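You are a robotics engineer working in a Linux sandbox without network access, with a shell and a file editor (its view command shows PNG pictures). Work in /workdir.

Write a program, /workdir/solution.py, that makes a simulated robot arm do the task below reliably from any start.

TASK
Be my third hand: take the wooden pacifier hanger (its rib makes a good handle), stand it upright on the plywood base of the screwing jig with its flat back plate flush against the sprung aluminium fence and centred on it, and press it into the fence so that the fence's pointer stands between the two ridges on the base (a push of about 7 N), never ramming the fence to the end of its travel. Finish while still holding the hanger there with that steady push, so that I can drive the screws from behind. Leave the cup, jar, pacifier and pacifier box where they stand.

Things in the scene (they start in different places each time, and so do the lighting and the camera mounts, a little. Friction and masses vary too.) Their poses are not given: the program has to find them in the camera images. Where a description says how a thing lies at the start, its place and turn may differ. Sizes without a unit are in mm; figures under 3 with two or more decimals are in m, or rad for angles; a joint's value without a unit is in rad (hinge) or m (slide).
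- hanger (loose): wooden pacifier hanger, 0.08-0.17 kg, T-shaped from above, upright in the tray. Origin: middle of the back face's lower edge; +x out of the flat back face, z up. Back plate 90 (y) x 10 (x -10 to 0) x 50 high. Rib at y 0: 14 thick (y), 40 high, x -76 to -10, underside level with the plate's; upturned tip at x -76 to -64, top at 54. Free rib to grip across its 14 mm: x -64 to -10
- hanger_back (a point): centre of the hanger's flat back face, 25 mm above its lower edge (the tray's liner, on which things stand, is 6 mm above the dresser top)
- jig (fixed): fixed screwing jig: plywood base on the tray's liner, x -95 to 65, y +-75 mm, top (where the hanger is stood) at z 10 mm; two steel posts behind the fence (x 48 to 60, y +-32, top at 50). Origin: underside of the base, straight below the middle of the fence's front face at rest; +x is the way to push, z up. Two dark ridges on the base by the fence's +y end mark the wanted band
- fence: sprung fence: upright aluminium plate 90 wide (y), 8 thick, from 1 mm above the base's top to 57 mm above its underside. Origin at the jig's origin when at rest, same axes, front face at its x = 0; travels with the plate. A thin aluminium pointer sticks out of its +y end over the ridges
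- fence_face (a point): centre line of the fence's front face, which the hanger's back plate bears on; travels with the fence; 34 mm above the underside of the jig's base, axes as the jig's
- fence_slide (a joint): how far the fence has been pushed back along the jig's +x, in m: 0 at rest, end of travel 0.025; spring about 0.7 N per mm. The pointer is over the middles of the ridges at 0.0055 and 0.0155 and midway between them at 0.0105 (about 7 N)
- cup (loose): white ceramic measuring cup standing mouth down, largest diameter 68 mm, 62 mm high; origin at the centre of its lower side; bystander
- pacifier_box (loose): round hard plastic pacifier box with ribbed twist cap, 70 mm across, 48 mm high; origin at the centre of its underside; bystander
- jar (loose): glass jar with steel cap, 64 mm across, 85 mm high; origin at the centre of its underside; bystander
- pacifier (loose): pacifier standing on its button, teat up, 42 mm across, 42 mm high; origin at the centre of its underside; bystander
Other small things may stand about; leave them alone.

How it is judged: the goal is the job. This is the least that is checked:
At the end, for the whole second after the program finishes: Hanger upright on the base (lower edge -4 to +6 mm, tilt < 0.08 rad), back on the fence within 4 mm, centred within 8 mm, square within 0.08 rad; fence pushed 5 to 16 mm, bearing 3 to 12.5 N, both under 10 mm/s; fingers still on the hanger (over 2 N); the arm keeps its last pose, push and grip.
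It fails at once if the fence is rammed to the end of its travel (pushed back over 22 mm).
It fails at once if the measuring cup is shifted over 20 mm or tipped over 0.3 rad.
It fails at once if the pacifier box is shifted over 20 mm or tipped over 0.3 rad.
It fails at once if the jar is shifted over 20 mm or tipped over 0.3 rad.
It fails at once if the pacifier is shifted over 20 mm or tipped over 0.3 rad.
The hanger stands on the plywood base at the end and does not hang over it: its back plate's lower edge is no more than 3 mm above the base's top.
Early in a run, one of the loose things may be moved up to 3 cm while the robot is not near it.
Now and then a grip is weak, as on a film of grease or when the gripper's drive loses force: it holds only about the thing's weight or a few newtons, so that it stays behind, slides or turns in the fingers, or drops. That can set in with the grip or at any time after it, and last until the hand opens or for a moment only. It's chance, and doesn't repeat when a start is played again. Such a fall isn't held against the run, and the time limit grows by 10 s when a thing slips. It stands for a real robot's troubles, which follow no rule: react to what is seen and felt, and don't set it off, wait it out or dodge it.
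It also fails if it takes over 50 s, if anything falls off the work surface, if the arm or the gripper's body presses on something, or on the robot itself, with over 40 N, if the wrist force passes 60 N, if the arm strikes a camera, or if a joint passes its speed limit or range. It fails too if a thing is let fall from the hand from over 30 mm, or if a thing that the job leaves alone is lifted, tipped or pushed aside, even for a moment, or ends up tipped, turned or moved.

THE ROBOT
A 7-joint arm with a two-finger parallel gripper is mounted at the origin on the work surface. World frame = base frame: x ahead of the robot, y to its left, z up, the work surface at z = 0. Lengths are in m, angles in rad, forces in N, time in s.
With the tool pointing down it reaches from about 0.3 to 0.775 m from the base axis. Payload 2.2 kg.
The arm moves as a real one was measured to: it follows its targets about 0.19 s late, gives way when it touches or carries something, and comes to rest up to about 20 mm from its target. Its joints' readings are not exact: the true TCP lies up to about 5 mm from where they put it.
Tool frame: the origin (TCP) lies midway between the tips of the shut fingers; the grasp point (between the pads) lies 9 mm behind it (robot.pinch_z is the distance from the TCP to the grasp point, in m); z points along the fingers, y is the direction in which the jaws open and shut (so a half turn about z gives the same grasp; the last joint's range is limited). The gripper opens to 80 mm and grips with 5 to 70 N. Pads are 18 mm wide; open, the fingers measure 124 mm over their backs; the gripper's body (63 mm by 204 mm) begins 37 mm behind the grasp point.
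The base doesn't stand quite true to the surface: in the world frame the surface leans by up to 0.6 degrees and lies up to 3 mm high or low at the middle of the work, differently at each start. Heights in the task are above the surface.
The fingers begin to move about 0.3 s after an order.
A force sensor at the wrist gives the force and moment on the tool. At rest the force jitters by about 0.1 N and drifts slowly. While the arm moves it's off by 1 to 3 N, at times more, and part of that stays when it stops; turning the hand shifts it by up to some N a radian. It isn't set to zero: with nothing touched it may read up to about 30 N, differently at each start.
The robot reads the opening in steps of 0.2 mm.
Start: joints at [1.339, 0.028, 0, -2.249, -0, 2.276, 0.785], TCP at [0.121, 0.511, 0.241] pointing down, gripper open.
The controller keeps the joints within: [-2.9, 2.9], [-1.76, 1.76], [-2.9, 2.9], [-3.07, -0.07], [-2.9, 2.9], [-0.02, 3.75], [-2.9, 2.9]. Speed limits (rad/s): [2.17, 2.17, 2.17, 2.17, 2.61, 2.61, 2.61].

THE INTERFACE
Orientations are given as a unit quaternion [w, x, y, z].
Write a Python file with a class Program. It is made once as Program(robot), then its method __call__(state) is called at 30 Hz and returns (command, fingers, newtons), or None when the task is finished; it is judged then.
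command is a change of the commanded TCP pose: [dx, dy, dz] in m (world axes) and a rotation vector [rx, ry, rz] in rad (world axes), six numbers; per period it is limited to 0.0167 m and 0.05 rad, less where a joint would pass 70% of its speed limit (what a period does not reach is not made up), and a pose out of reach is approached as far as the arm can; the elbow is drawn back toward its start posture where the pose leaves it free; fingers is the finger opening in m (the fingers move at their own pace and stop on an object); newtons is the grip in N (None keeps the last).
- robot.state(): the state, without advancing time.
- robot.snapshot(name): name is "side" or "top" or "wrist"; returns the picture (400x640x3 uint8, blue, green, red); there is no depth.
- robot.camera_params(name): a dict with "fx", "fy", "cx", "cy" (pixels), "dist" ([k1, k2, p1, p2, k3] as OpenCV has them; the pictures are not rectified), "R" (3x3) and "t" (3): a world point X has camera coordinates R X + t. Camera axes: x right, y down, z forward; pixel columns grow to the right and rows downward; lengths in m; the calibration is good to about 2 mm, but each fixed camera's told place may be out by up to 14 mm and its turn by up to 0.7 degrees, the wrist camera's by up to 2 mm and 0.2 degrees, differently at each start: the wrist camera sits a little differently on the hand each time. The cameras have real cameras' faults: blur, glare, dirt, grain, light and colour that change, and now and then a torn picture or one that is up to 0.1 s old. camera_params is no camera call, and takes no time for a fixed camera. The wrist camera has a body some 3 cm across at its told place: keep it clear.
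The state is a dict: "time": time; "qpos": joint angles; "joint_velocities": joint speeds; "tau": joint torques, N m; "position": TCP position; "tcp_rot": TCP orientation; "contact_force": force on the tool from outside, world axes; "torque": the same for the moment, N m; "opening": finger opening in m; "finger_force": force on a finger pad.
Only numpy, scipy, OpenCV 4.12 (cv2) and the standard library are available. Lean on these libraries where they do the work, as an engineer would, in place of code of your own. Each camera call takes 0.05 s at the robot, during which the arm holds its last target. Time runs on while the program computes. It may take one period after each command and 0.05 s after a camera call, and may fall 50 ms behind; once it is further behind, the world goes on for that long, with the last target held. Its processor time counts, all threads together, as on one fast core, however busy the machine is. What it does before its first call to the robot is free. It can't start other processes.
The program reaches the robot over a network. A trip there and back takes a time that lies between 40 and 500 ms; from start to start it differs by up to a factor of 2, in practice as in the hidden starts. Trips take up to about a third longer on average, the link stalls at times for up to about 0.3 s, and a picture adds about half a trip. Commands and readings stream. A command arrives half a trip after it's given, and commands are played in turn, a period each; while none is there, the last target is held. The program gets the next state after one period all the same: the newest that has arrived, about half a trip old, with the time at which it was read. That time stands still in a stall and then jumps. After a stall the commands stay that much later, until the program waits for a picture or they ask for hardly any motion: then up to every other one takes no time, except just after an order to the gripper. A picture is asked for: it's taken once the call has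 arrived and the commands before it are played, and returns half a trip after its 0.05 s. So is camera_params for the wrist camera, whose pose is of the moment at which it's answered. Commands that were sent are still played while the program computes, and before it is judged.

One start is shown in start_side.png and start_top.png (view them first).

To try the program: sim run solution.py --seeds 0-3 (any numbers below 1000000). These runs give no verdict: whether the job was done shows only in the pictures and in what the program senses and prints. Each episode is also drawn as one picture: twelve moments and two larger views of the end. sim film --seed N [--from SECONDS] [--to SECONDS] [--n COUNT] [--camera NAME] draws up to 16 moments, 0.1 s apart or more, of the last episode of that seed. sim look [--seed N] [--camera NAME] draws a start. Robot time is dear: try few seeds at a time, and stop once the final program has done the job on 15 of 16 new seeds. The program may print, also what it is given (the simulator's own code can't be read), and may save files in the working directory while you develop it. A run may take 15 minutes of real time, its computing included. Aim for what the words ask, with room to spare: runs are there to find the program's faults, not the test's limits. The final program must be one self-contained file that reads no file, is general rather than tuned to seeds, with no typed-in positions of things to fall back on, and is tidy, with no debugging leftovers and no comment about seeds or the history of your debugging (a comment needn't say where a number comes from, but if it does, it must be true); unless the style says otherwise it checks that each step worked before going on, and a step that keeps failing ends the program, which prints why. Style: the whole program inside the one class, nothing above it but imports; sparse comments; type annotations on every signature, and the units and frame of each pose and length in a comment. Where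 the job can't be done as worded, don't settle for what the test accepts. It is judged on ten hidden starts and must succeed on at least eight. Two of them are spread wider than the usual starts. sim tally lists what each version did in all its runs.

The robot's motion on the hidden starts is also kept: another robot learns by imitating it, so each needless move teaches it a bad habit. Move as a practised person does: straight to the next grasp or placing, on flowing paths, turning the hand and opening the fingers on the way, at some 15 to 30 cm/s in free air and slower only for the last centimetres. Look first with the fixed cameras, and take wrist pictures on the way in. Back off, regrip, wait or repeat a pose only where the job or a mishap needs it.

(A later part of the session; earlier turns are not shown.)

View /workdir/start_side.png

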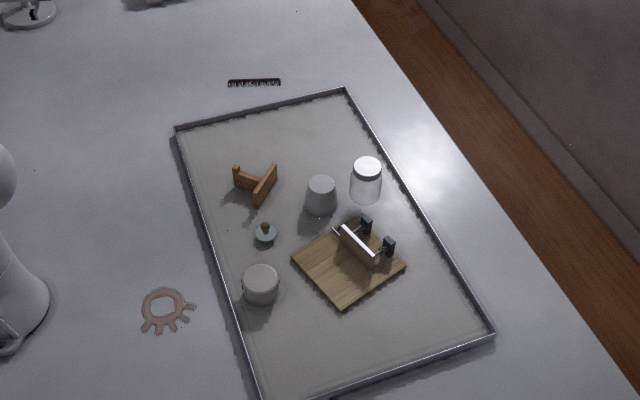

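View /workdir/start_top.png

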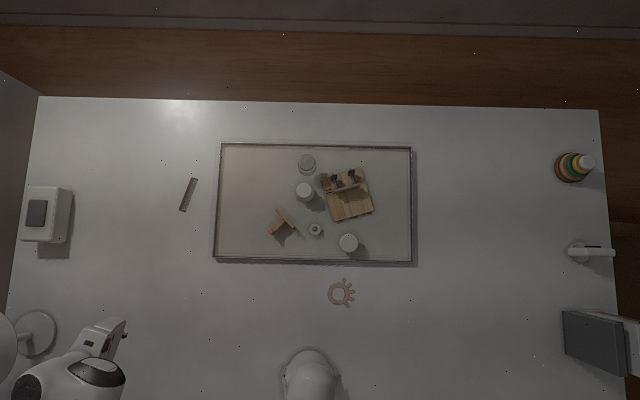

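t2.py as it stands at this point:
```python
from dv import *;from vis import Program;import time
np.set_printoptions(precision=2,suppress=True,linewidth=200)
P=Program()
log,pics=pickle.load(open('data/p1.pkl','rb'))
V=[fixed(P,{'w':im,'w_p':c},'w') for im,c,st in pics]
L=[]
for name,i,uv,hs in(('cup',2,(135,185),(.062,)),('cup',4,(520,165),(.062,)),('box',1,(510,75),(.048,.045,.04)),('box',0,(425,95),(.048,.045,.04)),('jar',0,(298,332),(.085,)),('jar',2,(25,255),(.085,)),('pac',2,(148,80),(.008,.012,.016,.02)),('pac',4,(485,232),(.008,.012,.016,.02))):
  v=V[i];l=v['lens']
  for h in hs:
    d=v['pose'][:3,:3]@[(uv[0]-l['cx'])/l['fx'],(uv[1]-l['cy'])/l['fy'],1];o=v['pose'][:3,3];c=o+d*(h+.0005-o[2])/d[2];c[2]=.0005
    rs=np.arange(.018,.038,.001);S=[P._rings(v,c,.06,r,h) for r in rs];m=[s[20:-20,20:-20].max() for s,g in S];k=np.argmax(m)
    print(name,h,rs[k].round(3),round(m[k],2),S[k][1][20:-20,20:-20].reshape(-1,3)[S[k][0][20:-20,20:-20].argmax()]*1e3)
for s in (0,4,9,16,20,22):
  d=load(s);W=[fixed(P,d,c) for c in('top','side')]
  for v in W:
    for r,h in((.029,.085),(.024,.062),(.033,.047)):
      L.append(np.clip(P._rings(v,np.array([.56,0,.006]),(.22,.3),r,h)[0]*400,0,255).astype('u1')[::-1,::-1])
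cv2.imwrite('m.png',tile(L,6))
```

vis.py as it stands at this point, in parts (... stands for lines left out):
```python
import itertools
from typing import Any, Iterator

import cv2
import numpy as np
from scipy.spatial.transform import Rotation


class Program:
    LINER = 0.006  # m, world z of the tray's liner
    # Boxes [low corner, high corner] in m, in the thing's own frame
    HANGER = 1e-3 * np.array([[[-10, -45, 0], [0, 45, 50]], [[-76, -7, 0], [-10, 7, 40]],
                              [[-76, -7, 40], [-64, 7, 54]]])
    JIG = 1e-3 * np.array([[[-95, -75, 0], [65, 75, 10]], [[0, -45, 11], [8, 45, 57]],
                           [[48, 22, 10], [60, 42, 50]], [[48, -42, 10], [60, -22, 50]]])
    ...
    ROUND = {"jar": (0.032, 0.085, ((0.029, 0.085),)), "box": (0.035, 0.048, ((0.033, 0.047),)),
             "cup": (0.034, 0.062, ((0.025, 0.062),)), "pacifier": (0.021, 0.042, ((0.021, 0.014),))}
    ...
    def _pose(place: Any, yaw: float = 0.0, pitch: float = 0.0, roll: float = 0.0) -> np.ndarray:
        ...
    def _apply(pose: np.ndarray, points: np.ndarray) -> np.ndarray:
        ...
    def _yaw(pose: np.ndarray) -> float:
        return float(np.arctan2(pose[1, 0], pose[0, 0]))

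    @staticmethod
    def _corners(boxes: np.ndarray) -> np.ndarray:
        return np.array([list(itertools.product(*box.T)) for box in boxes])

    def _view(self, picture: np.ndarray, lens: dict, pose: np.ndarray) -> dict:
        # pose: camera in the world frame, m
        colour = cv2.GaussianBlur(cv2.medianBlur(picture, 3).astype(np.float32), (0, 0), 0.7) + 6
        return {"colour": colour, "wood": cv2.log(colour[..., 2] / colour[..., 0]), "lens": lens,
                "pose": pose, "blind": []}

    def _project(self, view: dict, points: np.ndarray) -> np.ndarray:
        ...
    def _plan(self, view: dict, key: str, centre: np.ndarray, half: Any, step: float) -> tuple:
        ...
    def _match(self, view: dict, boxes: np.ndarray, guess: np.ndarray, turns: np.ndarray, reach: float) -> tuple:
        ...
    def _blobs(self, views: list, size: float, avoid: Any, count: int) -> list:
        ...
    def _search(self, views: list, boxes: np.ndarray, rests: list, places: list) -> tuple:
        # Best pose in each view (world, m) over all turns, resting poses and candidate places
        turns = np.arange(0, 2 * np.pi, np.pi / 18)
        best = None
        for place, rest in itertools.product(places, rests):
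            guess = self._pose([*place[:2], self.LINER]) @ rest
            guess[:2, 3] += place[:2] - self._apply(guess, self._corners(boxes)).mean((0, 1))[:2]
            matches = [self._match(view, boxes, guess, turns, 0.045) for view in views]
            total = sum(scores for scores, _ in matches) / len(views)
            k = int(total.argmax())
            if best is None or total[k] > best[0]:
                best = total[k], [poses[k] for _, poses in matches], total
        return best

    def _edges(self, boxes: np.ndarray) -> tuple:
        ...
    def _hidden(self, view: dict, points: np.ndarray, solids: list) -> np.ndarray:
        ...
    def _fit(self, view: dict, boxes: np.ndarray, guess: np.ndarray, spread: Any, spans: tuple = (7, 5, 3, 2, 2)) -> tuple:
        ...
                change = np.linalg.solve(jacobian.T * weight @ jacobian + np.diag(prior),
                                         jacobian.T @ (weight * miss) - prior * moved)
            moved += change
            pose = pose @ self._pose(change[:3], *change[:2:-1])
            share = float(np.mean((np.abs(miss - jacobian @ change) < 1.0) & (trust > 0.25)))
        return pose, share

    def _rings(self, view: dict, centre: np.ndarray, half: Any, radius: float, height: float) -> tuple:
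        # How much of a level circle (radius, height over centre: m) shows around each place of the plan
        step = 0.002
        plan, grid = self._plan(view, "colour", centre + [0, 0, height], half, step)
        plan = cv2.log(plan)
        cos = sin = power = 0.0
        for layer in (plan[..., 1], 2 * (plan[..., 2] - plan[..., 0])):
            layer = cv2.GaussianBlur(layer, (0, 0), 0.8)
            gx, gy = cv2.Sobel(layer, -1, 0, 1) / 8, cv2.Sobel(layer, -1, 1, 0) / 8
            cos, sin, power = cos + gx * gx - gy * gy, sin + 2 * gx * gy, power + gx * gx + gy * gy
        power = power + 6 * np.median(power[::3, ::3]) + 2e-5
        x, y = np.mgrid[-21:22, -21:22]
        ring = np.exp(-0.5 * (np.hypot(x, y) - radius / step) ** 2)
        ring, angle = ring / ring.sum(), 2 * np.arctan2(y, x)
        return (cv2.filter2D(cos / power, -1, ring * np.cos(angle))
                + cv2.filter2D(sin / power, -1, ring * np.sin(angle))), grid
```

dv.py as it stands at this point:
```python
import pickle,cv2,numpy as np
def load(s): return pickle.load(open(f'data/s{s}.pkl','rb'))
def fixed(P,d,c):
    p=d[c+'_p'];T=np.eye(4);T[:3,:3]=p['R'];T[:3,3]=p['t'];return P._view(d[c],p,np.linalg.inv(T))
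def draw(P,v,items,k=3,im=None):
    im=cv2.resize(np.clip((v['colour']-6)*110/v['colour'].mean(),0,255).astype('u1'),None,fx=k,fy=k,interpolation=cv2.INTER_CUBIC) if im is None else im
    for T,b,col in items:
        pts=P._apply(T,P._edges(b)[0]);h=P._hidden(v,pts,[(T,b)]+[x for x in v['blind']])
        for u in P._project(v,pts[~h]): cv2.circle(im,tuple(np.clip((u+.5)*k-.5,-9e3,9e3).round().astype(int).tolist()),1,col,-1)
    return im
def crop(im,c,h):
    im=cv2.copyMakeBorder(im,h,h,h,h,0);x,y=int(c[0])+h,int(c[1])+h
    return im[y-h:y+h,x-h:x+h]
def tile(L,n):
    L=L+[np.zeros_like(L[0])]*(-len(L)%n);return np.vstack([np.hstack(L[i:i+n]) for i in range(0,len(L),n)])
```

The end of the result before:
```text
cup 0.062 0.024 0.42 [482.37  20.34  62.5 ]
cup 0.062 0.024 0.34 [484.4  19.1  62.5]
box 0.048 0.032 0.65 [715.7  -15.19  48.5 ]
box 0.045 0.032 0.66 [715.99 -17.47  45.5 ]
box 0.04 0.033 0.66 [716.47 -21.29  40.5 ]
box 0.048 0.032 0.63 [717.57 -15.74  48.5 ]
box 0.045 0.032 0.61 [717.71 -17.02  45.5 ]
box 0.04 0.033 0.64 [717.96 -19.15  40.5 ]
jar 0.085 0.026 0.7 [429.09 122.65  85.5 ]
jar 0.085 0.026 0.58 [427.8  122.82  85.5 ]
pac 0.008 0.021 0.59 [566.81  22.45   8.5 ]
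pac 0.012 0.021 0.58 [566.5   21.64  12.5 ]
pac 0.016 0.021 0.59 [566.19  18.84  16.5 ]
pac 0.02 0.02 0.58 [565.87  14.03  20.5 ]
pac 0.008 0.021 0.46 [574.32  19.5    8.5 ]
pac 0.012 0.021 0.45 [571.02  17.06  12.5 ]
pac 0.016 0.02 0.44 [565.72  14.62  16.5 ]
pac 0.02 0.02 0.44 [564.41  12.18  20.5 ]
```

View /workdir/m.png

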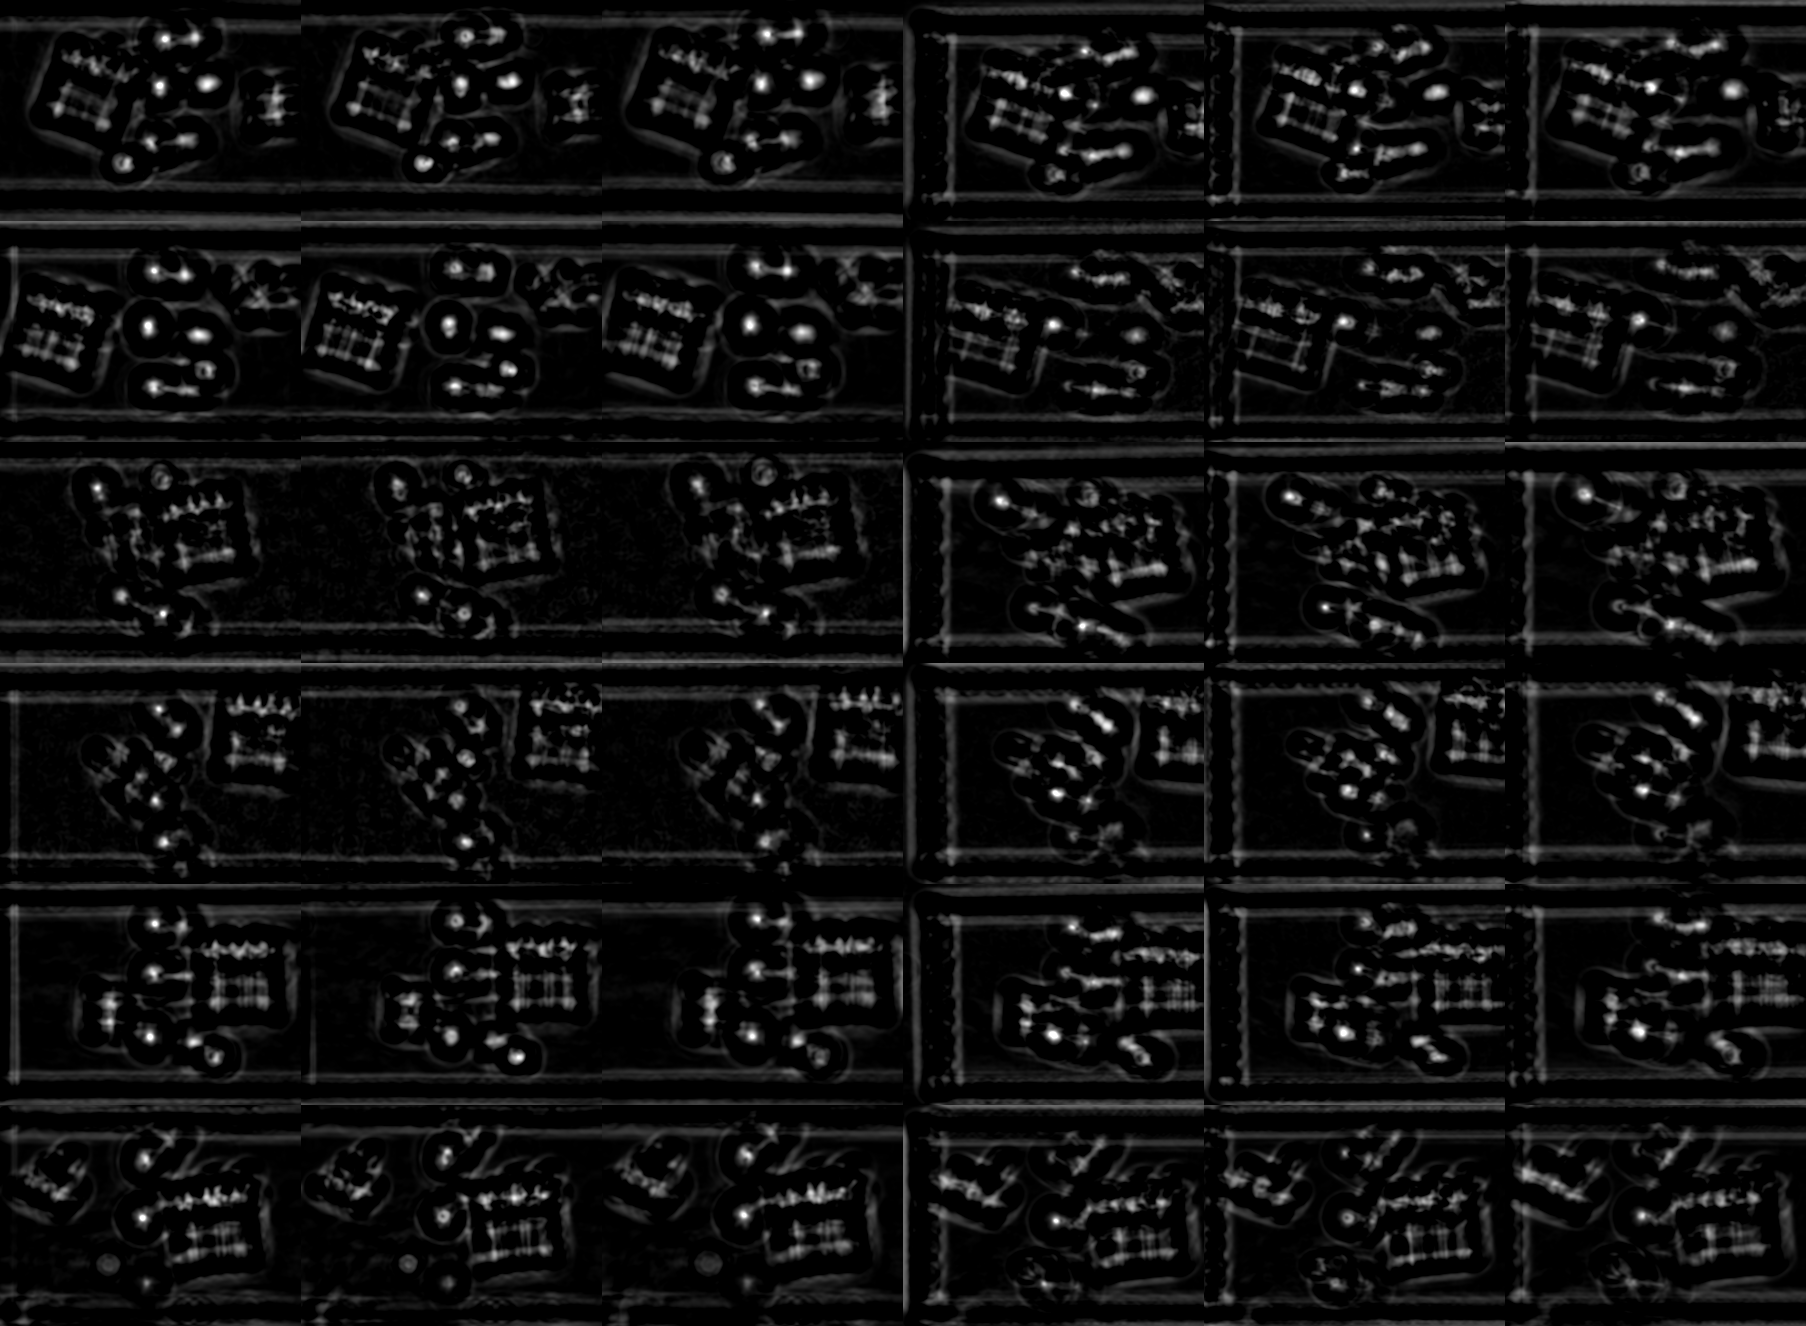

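```bash
cd /workdir; cat >> vis.py <<'E'

    def _find_jar(self, views: list, centre: np.ndarray, half: Any) -> tuple:
        # The steel cap is a ring, bluer than its surroundings, at the jar's height in every view
        total = 0.0
        for view in views:
            rings, grid = self._rings(view, centre, half, 0.027, 0.085)
            wood = self._plan(view, "wood", centre + [0, 0, 0.085], half, 0.002)[0]
            wood = np.minimum(wood - cv2.blur(cv2.erode(cv2.blur(wood, (9, 9)), None), (1, 1)) * 0 - np.median(wood), 0.1)
            blue = cv2.blur(wood, (51, 51)) - cv2.blur(wood, (19, 19))
            total = total + cv2.dilate(rings, np.ones((3, 3))) + 2.5 * np.clip(blue, -0.05, 0.12)
        return grid.reshape(-1, 3)[total.argmax()], total / len(views), grid

    def _survey(self, views: list) -> tuple:
        level = [0.01, 0.01, 1e-4, 1e-3, 1e-3, 0.1]
        _, rough, _ = self._search(views, self.JIG, [np.eye(4)], self._blobs(views, 0.15, None, 1))
        fits = []
        for quarter in range(4):
            spin = self._pose([-0.015, 0, 0], quarter * np.pi / 2) @ self._pose([0.015, 0, 0])
            row = []
            for view, pose in zip(views, rough):
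                scores, poses = self._match(view, self.JIG, pose @ spin, np.radians([-8, -4, 0, 4, 8]), 0.012)
                row.append(self._fit(view, self.JIG, poses[scores.argmax()], level, (5, 4, 3, 2, 2)))
            fits.append(row)
        shares = [sum(share for _, share in row) for row in fits]
        jigs = [pose for pose, _ in fits[int(np.argmax(shares))]]
        _, rough, _ = self._search(views, self.HANGER, [np.eye(4)], self._blobs(views, 0.07, jigs[0], 2))
        hangers = [self._fit(view, self.HANGER, pose, level, (3, 2, 2))[0] for view, pose in zip(views, rough)]
        gap = (jigs[0] - jigs[1] + hangers[0] - hangers[1])[:3, 3] / 4
        for sign, view, jig, hanger in zip((-1, 1), views, jigs, hangers):
            for pose in (view["pose"], jig, hanger):
                pose[:3, 3] += sign * gap
        return jigs[0], hangers[0], shares
E
cat > t3.py <<'E'
from dv import *;from vis import Program;import time
cv2.setNumThreads(1)
np.set_printoptions(precision=2,suppress=True,linewidth=200)
P=Program();L=[]
for s in range(24):
    d=load(s);t=time.time();V=[fixed(P,d,c) for c in('top','side')]
    J,H,sh=P._survey(V);t1=time.time()-t
    j,tot,g=P._find_jar(V,(J+H)[:3,3]/2,(.26,.36));m=tot.max();tot[np.linalg.norm(g-j,axis=-1)<.03]=0
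    print(s,'%.2f %.2f'%(t1,time.time()-t),round(np.degrees(P._yaw(J))),np.array(sh),'jar %.2f %.2f'%(m,tot.max()),(P._apply(np.linalg.inv(H),j)[:2]*1e3).round(),(P._apply(np.linalg.inv(J),j)[:2]*1e3).round())
    im=draw(P,V[1],[(J,P.JIG,(0,255,0))],1);cv2.circle(im,tuple(P._project(V[1],j).round().astype(int).tolist()),16,(0,0,255));L.append(im[70:360,170:480])
cv2.imwrite('m.png',tile(L,6))
E
python3 t3.py
```

View /workdir/m.png

```text
0 0.23 0.28 -20 [0.72 0.85 1.68 0.83] jar 1.09 0.42 [198. -58.] [  38. -142.]
1 0.23 0.27 18 [1.65 0.83 1.17 0.8 ] jar 1.04 0.51 [  12. -225.] [-42. 218.]
2 0.23 0.27 -17 [1.86 1.09 1.18 1.05] jar 0.95 0.44 [ -75. -120.] [-112. -163.]
3 0.24 0.28 3 [1.53 0.96 1.15 1.08] jar 1.02 0.51 [-230.   22.] [-55. 270.]
4 0.24 0.28 -17 [1.03 1.06 1.72 0.88] jar 1.10 0.46 [183. -64.] [  47. -189.]
5 0.23 0.27 -9 [1.25 1.12 1.76 1.  ] jar 1.03 0.51 [-102.  228.] [-49. 175.]
6 0.23 0.27 -5 [1.82 0.91 1.18 1.05] jar 0.65 0.47 [139.   9.] [-107. -257.]
7 0.23 0.27 -11 [1.83 0.83 1.21 1.18] jar 1.04 0.47 [-147. -195.] [-234.  186.]
8 0.23 0.28 11 [1.72 1.   1.14 1.03] jar 1.05 0.58 [  25. -195.] [ 102. -196.]
9 0.24 0.28 11 [1.55 0.82 1.14 1.08] jar 0.90 0.41 [71. 29.] [104. 197.]
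10 0.23 0.28 -15 [1.07 0.91 1.8  0.9 ] jar 1.16 0.50 [220. 102.] [ -69. -183.]
11 0.24 0.28 -19 [1.17 0.94 1.42 0.9 ] jar 0.94 0.47 [ 206. -247.] [199. -55.]
12 0.24 0.28 -14 [1.76 1.16 1.25 1.15] jar 0.86 0.52 [-131. -108.] [ -2. 289.]
13 0.25 0.29 -10 [1.71 1.1  1.24 1.18] jar 0.76 0.55 [  24. -109.] [ 95. 229.]
14 0.24 0.28 15 [1.59 0.98 1.18 0.95] jar 0.96 0.57 [ 88. 115.] [ 59. 141.]
15 0.24 0.28 -18 [1.07 0.8  1.66 0.87] jar 0.95 0.44 [186. -97.] [ -67. -219.]
16 0.24 0.28 -6 [1.67 0.91 1.29 1.07] jar 0.92 0.40 [ 83. -19.] [-182.  201.]
17 0.23 0.28 -6 [1.79 1.   1.16 1.1 ] jar 0.90 0.62 [ 113. -122.] [  72. -220.]
18 0.25 0.28 -17 [1.77 0.8  1.22 1.1 ] jar 1.10 0.55 [-58. 317.] [-159.   44.]
19 0.23 0.27 -17 [1.78 0.94 1.17 1.05] jar 1.02 0.56 [  43. -140.] [-173.  135.]
20 0.24 0.28 2 [1.78 0.9  1.16 1.07] jar 1.07 0.44 [-123.   47.] [-138.  194.]
21 0.23 0.27 -17 [1.66 0.88 0.94 0.98] jar 1.07 0.51 [ -64. -155.] [  27. -140.]
22 0.23 0.28 6 [1.72 0.96 1.15 1.04] jar 0.65 0.47 [ 64. 280.] [-123.  151.]
23 0.24 0.27 -16 [1.72 0.85 1.06 0.95] jar 1.09 0.53 [113.  41.] [  22. -149.]
```

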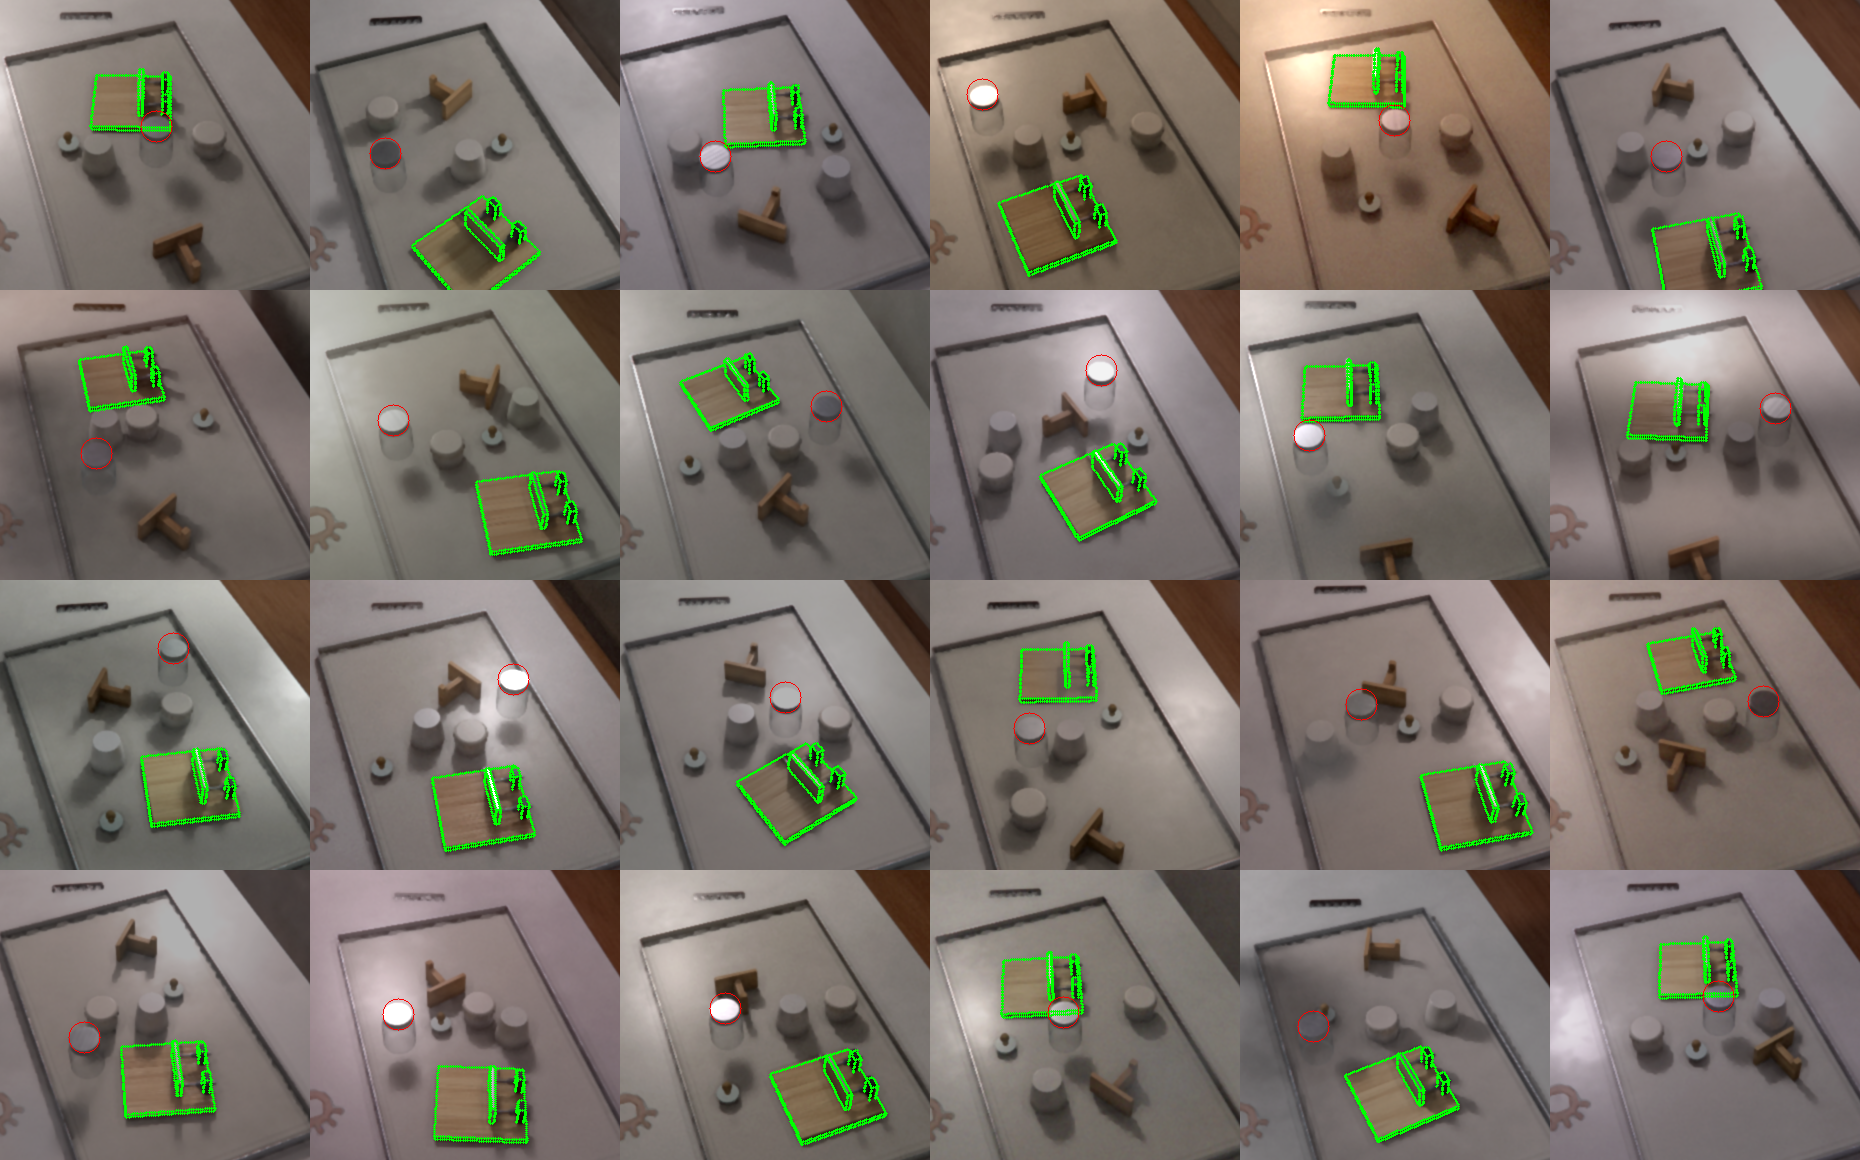

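```bash
cd /workdir; python3 - <<'E'
import pickle,numpy as np
from scipy.optimize import least_squares
log,pics=pickle.load(open('data/p1.pkl','rb'))
t=np.array([s['time'] for p,y,s in log]);C=np.array([p for p,y,s in log]);M=np.array([s['position'] for p,y,s in log])
clk=t.copy()
for i in range(1,len(t)): clk[i]=max(clk[i-1]+1/30,t[i])
def sim(a):
    x=C[0].copy();o=[x]
    for i in range(1,len(t)):
        u=np.array([np.interp(t[i]-a[0],clk,C[:,k]) for k in range(3)]);x=x+(u-x)*(1-np.exp(-(t[i]-t[i-1])/a[1]));o.append(x)
    return (np.array(o)-M)[:290].ravel()
r=least_squares(sim,[.15,.1]);print(r.x,np.abs(r.fun).max(),r.fun.std(),(clk-t)[::40])
E
cat > solution.py <<'E'
import itertools
from typing import Any, Callable, Generator, Optional

import cv2
import numpy as np
from scipy.spatial.transform import Rotation


class Program:
    """Stands the hanger on the jig and holds it pressed into the sprung fence.

    A pose is a 4x4 matrix in m, in the world frame unless its comment says otherwise.
    A stance is the TCP's [x, y, z (m), yaw, pitch, roll (rad)] in the world frame, level when pointing down.
    """

    PERIOD = 1 / 30  # s
    LINER = 0.006  # m, world z of the tray's liner
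    CLEAR = 0.112  # m, world z that passes over everything in the tray
    PUSH = 0.0105  # m along the jig's x: pointer midway between the ridges
    GAP = 0.010  # m along the jig's x between hanger and fence at touchdown
    OPEN = 0.040  # m between the fingers on the way to the rib
    GRIP = 45.0  # N
    # Boxes [low corner, high corner] in m, each in its thing's own frame
    HANGER = 1e-3 * np.array([[[-10, -45, 0], [0, 45, 50]], [[-76, -7, 0], [-10, 7, 40]],
                              [[-76, -7, 40], [-64, 7, 54]]])
    JIG = 1e-3 * np.array([[[-95, -75, 0], [65, 75, 10]], [[0, -45, 11], [8, 45, 57]],
                           [[48, 22, 10], [60, 42, 50]], [[48, -42, 10], [60, -22, 50]]])
    PALM = 1e-3 * np.array([[-31.5, -102, -130], [31.5, 102, -46]])  # tool frame

    def __init__(self, robot: Any) -> None:
        cv2.setNumThreads(1)
        self.robot = robot
        self.state = robot.state()
        self.lenses = {name: robot.camera_params(name) for name in ("top", "side", "wrist")}
        self.mount = np.linalg.inv(self._tool()) @ self._camera_pose("wrist")  # wrist camera, tool frame
        self.goal = self._stance(self._tool(), 0.0)  # stance at which the strokes under way end
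        self.aim = self.goal.copy()  # stance wanted now
        self.sent = self.goal.copy()  # stance commanded
        self.lagged = self.goal.copy()  # stance an ideal, late arm would have now
        self.error = np.zeros(6)  # stance by which sag and friction put the real arm off that
        self.follow = np.ones(6)  # the axes along which that error is made up for
        self.history = [(self.state["time"], self.sent)]  # (s, stance commanded)
        self.seen = self.state["time"]  # s
        self.trip = 0.06  # s, there and back
        self.strokes: list = []
        self.forces: list = []  # N, world axes
        self.fingers = 0.08  # m
        self.hold: Optional[np.ndarray] = None  # hanger in the tool frame while it is held
        self.jig = self.hanger = np.eye(4)
        self.jar = np.zeros(3)  # m, world: middle of its cap
        self.steps = self._job()

    def __call__(self, state: dict) -> Optional[tuple]:
        self.state = state
        return next(self.steps, None)

    # The job

    def _job(self) -> Generator:
        trouble = None
        for attempt in range(5):
            try:
                if attempt == 0:
                    self._survey()
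                else:
                    yield from self._recover()
                yield from self._pick()
                yield from self._carry()
                yield from self._press()
                return
            except RuntimeError as error:
                trouble = error
                print(f"{self.state['time']:.1f} s: {error}")
        print(f"Giving up: {trouble}")

    def _recover(self) -> Generator:
        yield from self._wait(0.5)
        raise RuntimeError("x")

    def _choose_grip(self) -> tuple:
        # Returns the stance to grip from and the tool's pose in the hanger's frame once the fingers are shut
        angles = np.linspace(0, 2 * np.pi, 32, endpoint=False)
        cap = self.jar + 0.029 * np.c_[np.cos(angles), np.sin(angles), 0 * angles]
        pressed = self.jig @ self._pose([self.PUSH, 0, 0.01])
        now = self._twist(self.goal)
        best = None
        for flip in (0.0, np.pi):
            turns = []
            for pose in (self.hanger, pressed):
                stance = self._stance(pose @ self._pose([-0.03, 0, 0], flip, 0, np.pi), None)
                turns.append((self._twist(stance), stance[3]))
            (first, yaw), (last, _) = turns
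            skew = np.clip(first, -2.0, 3.55) - first
            cost = (0.1 * (abs(first - now) + abs(last - first)) + 0.12 * flip + 6 * abs(skew)
                    + 12 * abs(np.clip(last, -2.0, 3.55) - last))
            for x, z, lean in itertools.product((-0.028, -0.036, -0.044, -0.052), (0.031, 0.035),
                                                (0, -0.08, 0.08, -0.16, 0.16, -0.24, 0.24)):
                pinch = self._pose([x, 0, z])
                down = self._pose([0, 0, -self.robot.pinch_z], flip, 0, np.pi)
                tool = self.hanger @ pinch @ self._pose([0, 0, 0], skew, 0, lean) @ down
                price = cost + 10 * (-0.028 - x) + 30 * (z - 0.031) + 4 * abs(lean)
                for pose in (tool, pressed @ pinch @ down):
                    local = (cap - pose[:3, 3]) @ pose[:3, :3]
                    outside = np.maximum(self.PALM[0] - local, local - self.PALM[1])
                    room = np.min(np.linalg.norm(np.maximum(outside, 0), axis=1) + np.minimum(outside.max(1), 0))
                    price += 300 * max(0.0, 0.005 - room) + 30 * max(0.0, 0.012 - room)
                if best is None or price < best[0]:
                    best = price, tool, yaw, pinch @ down
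        return self._stance(best[1], best[2]), best[3]

    def _pick(self) -> Generator:
        stance, _ = self._choose_grip()
        back = np.r_[-0.012 * self.hanger[:2, 0], np.zeros(4)]
        self.fingers = self.OPEN
        above = np.r_[stance[:2], self.CLEAR + 0.012, stance[3], 0, 0] + back
        span = self._stroke(np.r_[above[:2], self.goal[2], above[3:]])
        self._stroke(above, min(span, 1.4), max(0.0, span - 1.3))
        yield from self._play()
        yield from self._wait(0.1)
        view = yield from self._sight_hanger()
        place, score = self._find_jar([view], self.jar, 0.045)
        if score > 0.6:
            self.jar = place
        stance, grip = self._choose_grip()
        span = self._stroke(np.r_[stance[:2], self.goal[2], stance[3:]] + back, 0.5)
        self._stroke(stance + back, 1.0, max(0.0, span - 0.45))
        self._stroke(stance, 0.5, max(0.0, span - 0.45) + 0.55)
        rest = self._force(8)
        yield from self._play(lambda: self._force(2)[2] - rest[2] > 8)
        if self.strokes:
            raise RuntimeError("the hand met something on its way to the rib")
        self.fingers = 0.0
        yield from self._wait(1.5, lambda: self.state["finger_force"] > 0.3 * self.GRIP)
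        if not 0.011 < self.state["opening"] < 0.019:
            raise RuntimeError("the fingers did not shut on the rib")
        self.hold = np.linalg.inv(grip)
        self.hold[2, 3] += self._tool()[2, 3] - stance[2]

    def _sight_hanger(self) -> Generator:
        for _ in range(3):
            view = self._look()
            scores, poses = self._match(view, self.HANGER, self.hanger, np.radians(np.arange(-30, 31, 6)), 0.06)
            pose, share = self._fit(view, self.HANGER, poses[scores.argmax()], [0.01, 0.01, 0.008, 0.01, 0.01, 0.1])
            if share > 0.6:
                self.hanger = self._pose(pose[:3, 3], self._yaw(pose))
                return view
            yield from self._wait(0.1)
        raise RuntimeError("the hanger is not where it was seen")

    def _seat(self, x: float, z: float) -> np.ndarray:
        # The stance that holds the hanger at x (m, jig's frame), z (m) above the base
        return self._stance(self.jig @ self._pose([x, 0, 0.01 + z]) @ np.linalg.inv(self.hold), None)

    def _lost(self) -> bool:
        return self.state["opening"] < 0.009

    def _carry(self) -> Generator:
        above = self._seat(-self.GAP - 0.005, self.CLEAR - self.LINER - 0.01)
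        self._stroke(np.r_[self.goal[:2], above[2], self.goal[3:]], 0.9)
        span = self._stroke(above, 0.8, 0.6)
        self._stroke(above - [0, 0, 0.02, 0, 0, 0], 0.5, 0.6 + span - 0.4)
        yield from self._play(self._lost)
        yield from self._wait(0.15, self._lost)
        if self._lost():
            raise RuntimeError("the hanger slipped out of the fingers")
        for _ in range(3):
            view = self._look()
            share = self._sight_hold(view)
            view["blind"].append((view["tool"] @ self.hold, self.HANGER))
            scores, poses = self._match(view, self.JIG, self.jig, np.radians([-4, 0, 4]), 0.035)
            pose, found = self._fit(view, self.JIG, poses[scores.argmax()], [0.01, 0.01, 0.008, 0.01, 0.01, 0.1],
                                    (12, 8, 5, 3, 2, 2))
            if min(share, found) > 0.5:
                self.jig = pose
                break
            yield from self._wait(0.1)
        else:
            raise RuntimeError("the jig or the hanger's place in the hand could not be made out")
        near = self._seat(-self.GAP, 0.006)
        self._stroke(np.r_[near[:2], self.goal[2], near[3:]], 0.5)
        self._stroke(near, 0.9, 0.1)
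        yield from self._play(self._lost)
        yield from self._touch_down(0.02)

    def _sight_hold(self, view: dict) -> float:
        pose, share = self._fit(view, self.HANGER, view["tool"] @ self.hold,
                                [0.004, 0.002, 0.004, 0.01, 0.05, 0.01], (16, 10, 6, 3, 3))
        if share > 0.5:
            self.hold = np.linalg.inv(view["tool"]) @ pose
        return share

    def _touch_down(self, depth: float) -> Generator:
        # Lowers the hand by up to depth (m) until the hanger bears on something
        self.rest = self._force(10)
        self._stroke(self.goal - [0, 0, depth, 0, 0, 0], depth / 0.015, ramp=0.1)
        yield from self._play(lambda: self._lost() or self._force(2)[2] - self.rest[2] > 2.5)
        if self._lost() or not self.strokes:
            raise RuntimeError("the hanger did not come down on anything")
        self._halt()
        self.follow[2:] = 0

    def _press(self) -> Generator:
        target = self._seat(self.PUSH, 0.0)
        self._stroke(np.r_[target[:2], self.goal[2:]], 1.0)
        yield from self._play()
        yield from self._wait(0.6)
        self.follow[:] = 0
        yield from self._wait(0.3)
        self._look()
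        yield from self._wait(1.0)

    # Motion

    def _tool(self) -> np.ndarray:
        pose = self._pose(self.state["position"])
        pose[:3, :3] = Rotation.from_quat(self.state["tcp_rot"], scalar_first=True).as_matrix()
        return pose

    def _stance(self, tool: np.ndarray, near: Optional[float]) -> np.ndarray:
        # The yaw is taken within half a turn of near (rad), or else of the middle of the last joint's range
        yaw, pitch, roll = Rotation.from_matrix(tool[:3, :3] * [1, -1, -1]).as_euler("ZYX")
        if near is None:
            near = np.arctan2(tool[1, 3], tool[0, 3]) + np.pi / 4
        return np.r_[tool[:3, 3], near + (yaw - near + np.pi) % (2 * np.pi) - np.pi, pitch, roll]

    @staticmethod
    def _twist(stance: np.ndarray) -> float:
        # rad: the hand's yaw against the arm's bearing, which the last joint has to supply
        return float(stance[3] - np.arctan2(stance[1], stance[0]))

    def _force(self, count: int) -> np.ndarray:
        # N, world axes: mean of the last readings
        return np.mean(self.forces[-count:], axis=0)

    def _stroke(self, stance: np.ndarray, least: float = 0.4, delay: float = 0.0, ramp: float = 0.55) -> float:
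        # Adds a smooth move to stance, overlapping those under way. Times in s; returns how long it takes.
        change = stance - self.goal
        cruise = max(np.linalg.norm(change[:3]) / 0.29, np.linalg.norm(change[3:]) / 1.25,
                     abs(self._twist(stance) - self._twist(self.goal)) / 1.4)
        span = max(least, cruise + min(cruise, ramp))
        self.strokes.append({"age": -delay, "span": span, "ramp": min(ramp, span / 2), "change": change})
        self.goal = stance.copy()
        return span

    def _halt(self) -> None:
        self.strokes, self.goal = [], self.aim.copy()

    def _play(self, until: Optional[Callable[[], bool]] = None) -> Generator:
        while self.strokes and not (until and until()):
            yield self._command()

    def _wait(self, seconds: float, until: Optional[Callable[[], bool]] = None) -> Generator:
        for _ in range(round(seconds / self.PERIOD)):
            if until and until():
                return
            yield self._command()

    def _observe(self) -> None:
        elapsed = self.state["time"] - self.seen
        if elapsed <= 0:
            return
        self.seen = self.state["time"]
        self.forces = self.forces[-30:] + [np.array(self.state["contact_force"])]
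        times, stances = map(np.array, zip(*self.history))
        due = np.array([np.interp(self.seen - 0.09 - self.trip, times, axis) for axis in stances.T])
        pull = due - self.lagged
        self.lagged = self.lagged + pull * (1 - np.exp(-elapsed / 0.11))
        off = self._stance(self._tool(), self.lagged[3]) - self.lagged - self.error
        rate = 4.0 / (1 + np.linalg.norm(pull[:3]) / 0.006 + np.linalg.norm(pull[3:]) / 0.02)
        limit = np.array([0.04, 0.04, 0.04, 0.15, 0.1, 0.1])
        self.error = np.clip(self.error + self.follow * off * rate * min(elapsed, 0.07), -limit, limit)

    def _command(self) -> tuple:
        self._observe()
        self.aim = self.goal.copy()
        for stroke in self.strokes:
            stroke["age"] += self.PERIOD
            span, ramp = stroke["span"], stroke["ramp"]
            ends = np.maximum([stroke["age"], stroke["age"] - span + ramp], 0)
            eased = np.minimum(ends, ramp)
            done = (eased - ramp / np.pi * np.sin(np.pi * eased / ramp)) / 2 + ends - eased
            self.aim -= stroke["change"] * (1 - (done[0] - done[1]) / (span - ramp))
        self.strokes = [stroke for stroke in self.strokes if stroke["age"] < stroke["span"]]
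        step = self.aim - self.error - self.sent
        step /= max(1.0, np.linalg.norm(step[:3]) / 0.016, np.linalg.norm(step[3:]) / 0.048)
        before, self.sent = self.sent, self.sent + step
        turn = Rotation.from_euler("ZYX", self.sent[3:]) * Rotation.from_euler("ZYX", before[3:]).inv()
        clock = max(self.state["time"], self.history[-1][0] + self.PERIOD)
        self.history = self.history[-45:] + [(clock, self.sent)]
        return np.r_[step[:3], turn.as_rotvec()], self.fingers, self.GRIP

    # Geometry

    @staticmethod
    def _pose(place: Any, yaw: float = 0.0, pitch: float = 0.0, roll: float = 0.0) -> np.ndarray:
        # place in m, angles in rad, in the frame that the pose is to be in
        pose = np.eye(4)
        if yaw or pitch or roll:
            pose[:3, :3] = Rotation.from_euler("ZYX", [yaw, pitch, roll]).as_matrix()
        pose[:3, 3] = place
        return pose

    @staticmethod
    def _apply(pose: np.ndarray, points: np.ndarray) -> np.ndarray:
        return points @ pose[:3, :3].T + pose[:3, 3]

    @staticmethod
    def _yaw(pose: np.ndarray) -> float:
        return float(np.arctan2(pose[1, 0], pose[0, 0]))

    @staticmethod
    def _corners(boxes: np.ndarray) -> np.ndarray:
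        return np.array([list(itertools.product(*box.T)) for box in boxes])

    # Vision

    def _camera_pose(self, name: str) -> np.ndarray:
        inverse = self._pose(self.lenses[name]["t"])
        inverse[:3, :3] = self.lenses[name]["R"]
        return np.linalg.inv(inverse)

    def _fixed_views(self) -> list:
        start = self.robot.state()["time"]
        pictures = {name: self.robot.snapshot(name) for name in ("top", "side")}
        self.trip = float(np.clip((self.robot.state()["time"] - start - 0.1) / 3, 0.04, 0.5))
        return [self._view(picture, self.lenses[name], self._camera_pose(name)) for name, picture in pictures.items()]

    def _look(self) -> dict:
        before, start = self._stance(self._tool(), self.aim[3]), self.state["time"]
        picture = self.robot.snapshot("wrist")
        self.state = self.robot.state()
        after = self._stance(self._tool(), self.aim[3])
        stance = after + (before - after) * min(1.0, 0.04 / max(self.state["time"] - start, 1e-3))
        tool = self._pose(stance[:3], stance[3], stance[4], stance[5] + np.pi)
        view = self._view(picture, self.lenses["wrist"], tool @ self.mount)
        half = self.state["opening"] / 2
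        finger = np.array([[[-0.010, half, -0.02], [0.010, half + 0.015, 0.001]],
                           [[-0.012, half, -0.05], [0.012, half + 0.027, -0.02]]])
        hand = np.concatenate([[self.PALM], finger, np.sort(finger * [1, -1, 1], axis=1)])
        view.update(tool=tool, blind=[(tool, hand)])
        return view

    def _survey(self) -> None:
        views = self._fixed_views()
        level = [0.01, 0.01, 1e-4, 1e-3, 1e-3, 0.1]
        _, rough = self._search(views, self.JIG, [np.eye(4)], self._blobs(views, 0.15, None, 1))
        fits = []
        for quarter in range(4):  # the base is nearly square: the fence and posts tell which way it faces
            spin = self._pose([-0.015, 0, 0], quarter * np.pi / 2) @ self._pose([0.015, 0, 0])
            fits.append([])
            for view, pose in zip(views, rough):
                scores, poses = self._match(view, self.JIG, pose @ spin, np.radians([-8, -4, 0, 4, 8]), 0.012)
                fits[-1].append(self._fit(view, self.JIG, poses[scores.argmax()], level, (5, 4, 3, 2, 2)))
        jigs = [pose for pose, _ in max(fits, key=lambda row: row[0][1] + row[1][1])]
        _, rough = self._search(views, self.HANGER, [np.eye(4)], self._blobs(views, 0.07, jigs[0], 2))
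        hangers = [self._fit(view, self.HANGER, pose, level, (3, 2, 2))[0] for view, pose in zip(views, rough)]
        gap = (jigs[0] - jigs[1] + hangers[0] - hangers[1])[:3, 3] / 4
        for sign, view, jig, hanger in zip((-1, 1), views, jigs, hangers):
            for pose in (view["pose"], jig, hanger):
                pose[:3, 3] += sign * gap
        self.jig, self.hanger = jigs[0], hangers[0]
        self.jar, _ = self._find_jar(views, (self.jig + self.hanger)[:3, 3] / 2, (0.26, 0.36))

    def _find_jar(self, views: list, centre: np.ndarray, half: Any) -> tuple:
        # The middle (world, m) of the steel cap within half (m) of centre: a ring, bluer than what is around it
        step, centre = 0.002, np.r_[centre[:2], self.hanger[2, 3] + 0.085]
        x, y = np.mgrid[-18:19, -18:19]
        ring, angle = np.exp(-0.5 * (np.hypot(x, y) - 0.027 / step) ** 2), 2 * np.arctan2(y, x)
        total = 0.0
        for view in views:
            colour, grid = self._plan(view, "colour", centre, np.add(half, 20 * step), step)
            colour = cv2.GaussianBlur(cv2.log(colour), (0, 0), 0.8)
            wood = colour[..., 2] - colour[..., 0]
            slopes = [(cv2.Sobel(layer, -1, 0, 1) + 1j * cv2.Sobel(layer, -1, 1, 0)) / 8
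                      for layer in (colour[..., 1], 2 * wood)]
            power = sum(np.abs(slope) ** 2 for slope in slopes)
            edges = sum(slope ** 2 for slope in slopes) / (power + 6 * np.median(power) + 2e-5)
            rings = (cv2.filter2D(edges.real.copy(), -1, ring * np.cos(angle))
                     + cv2.filter2D(edges.imag.copy(), -1, ring * np.sin(angle))) / ring.sum()
            wood = np.minimum(wood - np.median(wood), 0.1)
            blue = np.clip(cv2.blur(wood, (51, 51)) - cv2.blur(wood, (19, 19)), -0.05, 0.12)
            total = total + (cv2.dilate(rings, np.ones((3, 3))) + 2.5 * blue) / len(views)
        _, score, _, (col, row) = cv2.minMaxLoc(cv2.blur(total, (3, 3))[20:-20, 20:-20])
        return grid[row + 20, col + 20], score

E
python3 - <<'E'
v=open('vis.py').read()
a=v.index('    def _view(');b=v.index('    def _rings(')
s=v[a:b].rstrip()+'\n'
s=s.replace("[poses[k] for _, poses in matches], total","[poses[k] for _, poses in matches]")
open('solution.py','a').write(s)
E
cat > mk.py <<'E'
import sys
s=open('solution.py').read().replace('class Program:','class Base:').replace('"Program"','"Base"')
s+='''
import pickle
class Program(Base):
    def __init__(s,r):
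        s.L=[];s.V=[];s.ev=[];s.tag=None
        Base.__init__(s,r)
    def _view(s,pic,lens,pose):
        v=Base._view(s,pic,lens,pose)
        if s.tag is None: s.tag=int(pic.sum())%10**7; print('tag',s.tag)
        v['rec']=dict(pic=pic,lens=lens,pose=pose.copy(),t=s.state['time'],fits=[],hold=s.hold,jig=s.jig,hanger=s.hanger,jar=s.jar,state=s.state);s.V.append(v);return v
    def _fit(s,v,b,g,*a,**k):
        r=Base._fit(s,v,b,g,*a,**k);v['rec']['fits'].append((b,g.copy(),r[0].copy(),r[1],list(v['blind'])));return r
    def _find_jar(s,v,*a):
        r=Base._find_jar(s,v,*a);v[0]['rec']['jarfit']=r;return r
    def __call__(s,st):
        INJECT
        c=Base.__call__(s,st)
        g=s.steps;n=[]
        while g is not None and hasattr(g,'gi_code'): n.append(g.gi_code.co_name);g=g.gi_yieldfrom
        s.L.append(dict(st=st,aim=s.aim.copy(),sent=s.sent.copy(),err=s.error.copy(),ph='/'.join(n[1:]),meas=s._stance(s._tool(),s.aim[3]),hold=s.hold,jig=s.jig,hanger=s.hanger))
        if c is None or (st['time']>47 and len(s.L)%60==0):
            for v in s.V: v['rec']['tool']=v.get('tool');v['rec']['blind']=v['blind'][:1]
            pickle.dump((s.L,[v['rec'] for v in s.V]),open(f'data/r_{s.tag}.pkl','wb'))
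        OVERRIDE
        return c
'''
inj=open(sys.argv[1]).read() if len(sys.argv)>1 else 'pass'
s=s.replace('INJECT','pass').replace('OVERRIDE',inj.replace('\n','\n        '))
open('dev.py','w').write(s)
E
cat > go.sh <<'E'
python3 mk.py $2; sim run dev.py --seeds $1 > last.txt; grep -v '^ *tag\|printed:' last.txt | sed 's/(forces.*limit)//'
python3 - <<'F'
import re,os
for s,tag in re.findall(r'seed (\d+): .*?tag (\d+)',open('last.txt').read(),re.S):
    if os.path.exists(f'data/r_{tag}.pkl'): os.rename(f'data/r_{tag}.pkl',f'data/run{s}.pkl')
F
E
cat > show.py <<'E'
import sys;from dv import *;from solution import Program
np.set_printoptions(precision=1,suppress=True,linewidth=220)
P=Program.__new__(Program)
def run(s): return pickle.load(open(f'data/run{s}.pkl','rb'))
K=np.array([1e3]*3+[57.3]*3)
def vec(T): return np.r_[T[:3,3],P._yaw(T),-T[2,0],T[2,1]]*K
if __name__=='__main__':
  if sys.argv[1]=='log':
    L,V=run(sys.argv[2]);a,b,n=map(float,sys.argv[3:6])
    for l in [l for l in L if a<=l['st']['time']<=b][::int(n)]:
        st=l['st'];print('%.2f'%st['time'],l['ph'][-22:],l['aim']*K,(l['meas']-l['aim'])*K,'e',l['err'][:3]*1e3,'F',st['contact_force']-L[0]['st']['contact_force'],'%.1f %.1f'%(st['opening']*1e3,st['finger_force']))
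  else:
    I=[]
    for s in sys.argv[2:]:
      L,V=run(s)
      for r in V:
        if r['tool'] is None and r['t']<1: continue
        v=P._view(r['pic'],r['lens'],r['pose']);im=draw(P,v,[],1)
        best={}
        for f in r['fits']:
            k=(len(f[0]),f[0][0,0,0])
            if k not in best or f[3]>=best[k][3]: best[k]=f
        for b,g,T,q,bl in best.values():
            v['blind']=bl;im=draw(P,v,[(T,b,(0,255,0))],1,im)
            print(s,'%.1f'%r['t'],len(b),'%.2f'%q,vec(T),'d',vec(np.linalg.inv(g)@T))
        if 'jarfit' in r: print('   jar',r['jarfit'][0]*1e3,round(r['jarfit'][1],2),(r['jarfit'][0]-r['jar'])*1e3);cv2.circle(im,tuple(np.clip(P._project(v,r['jarfit'][0]),-999,999).astype(int).tolist()),5,(0,0,255))
        cv2.putText(im,f"{s} {r['t']:.1f}",(5,20),0,.6,(0,255,255),2);I.append(im)
    cv2.imwrite('m.png',tile(I,int(sys.argv[1])))
E
bash go.sh 0-2; python3 show.py 3 0 1 2; python3 show.py log 0 2 20 3
```

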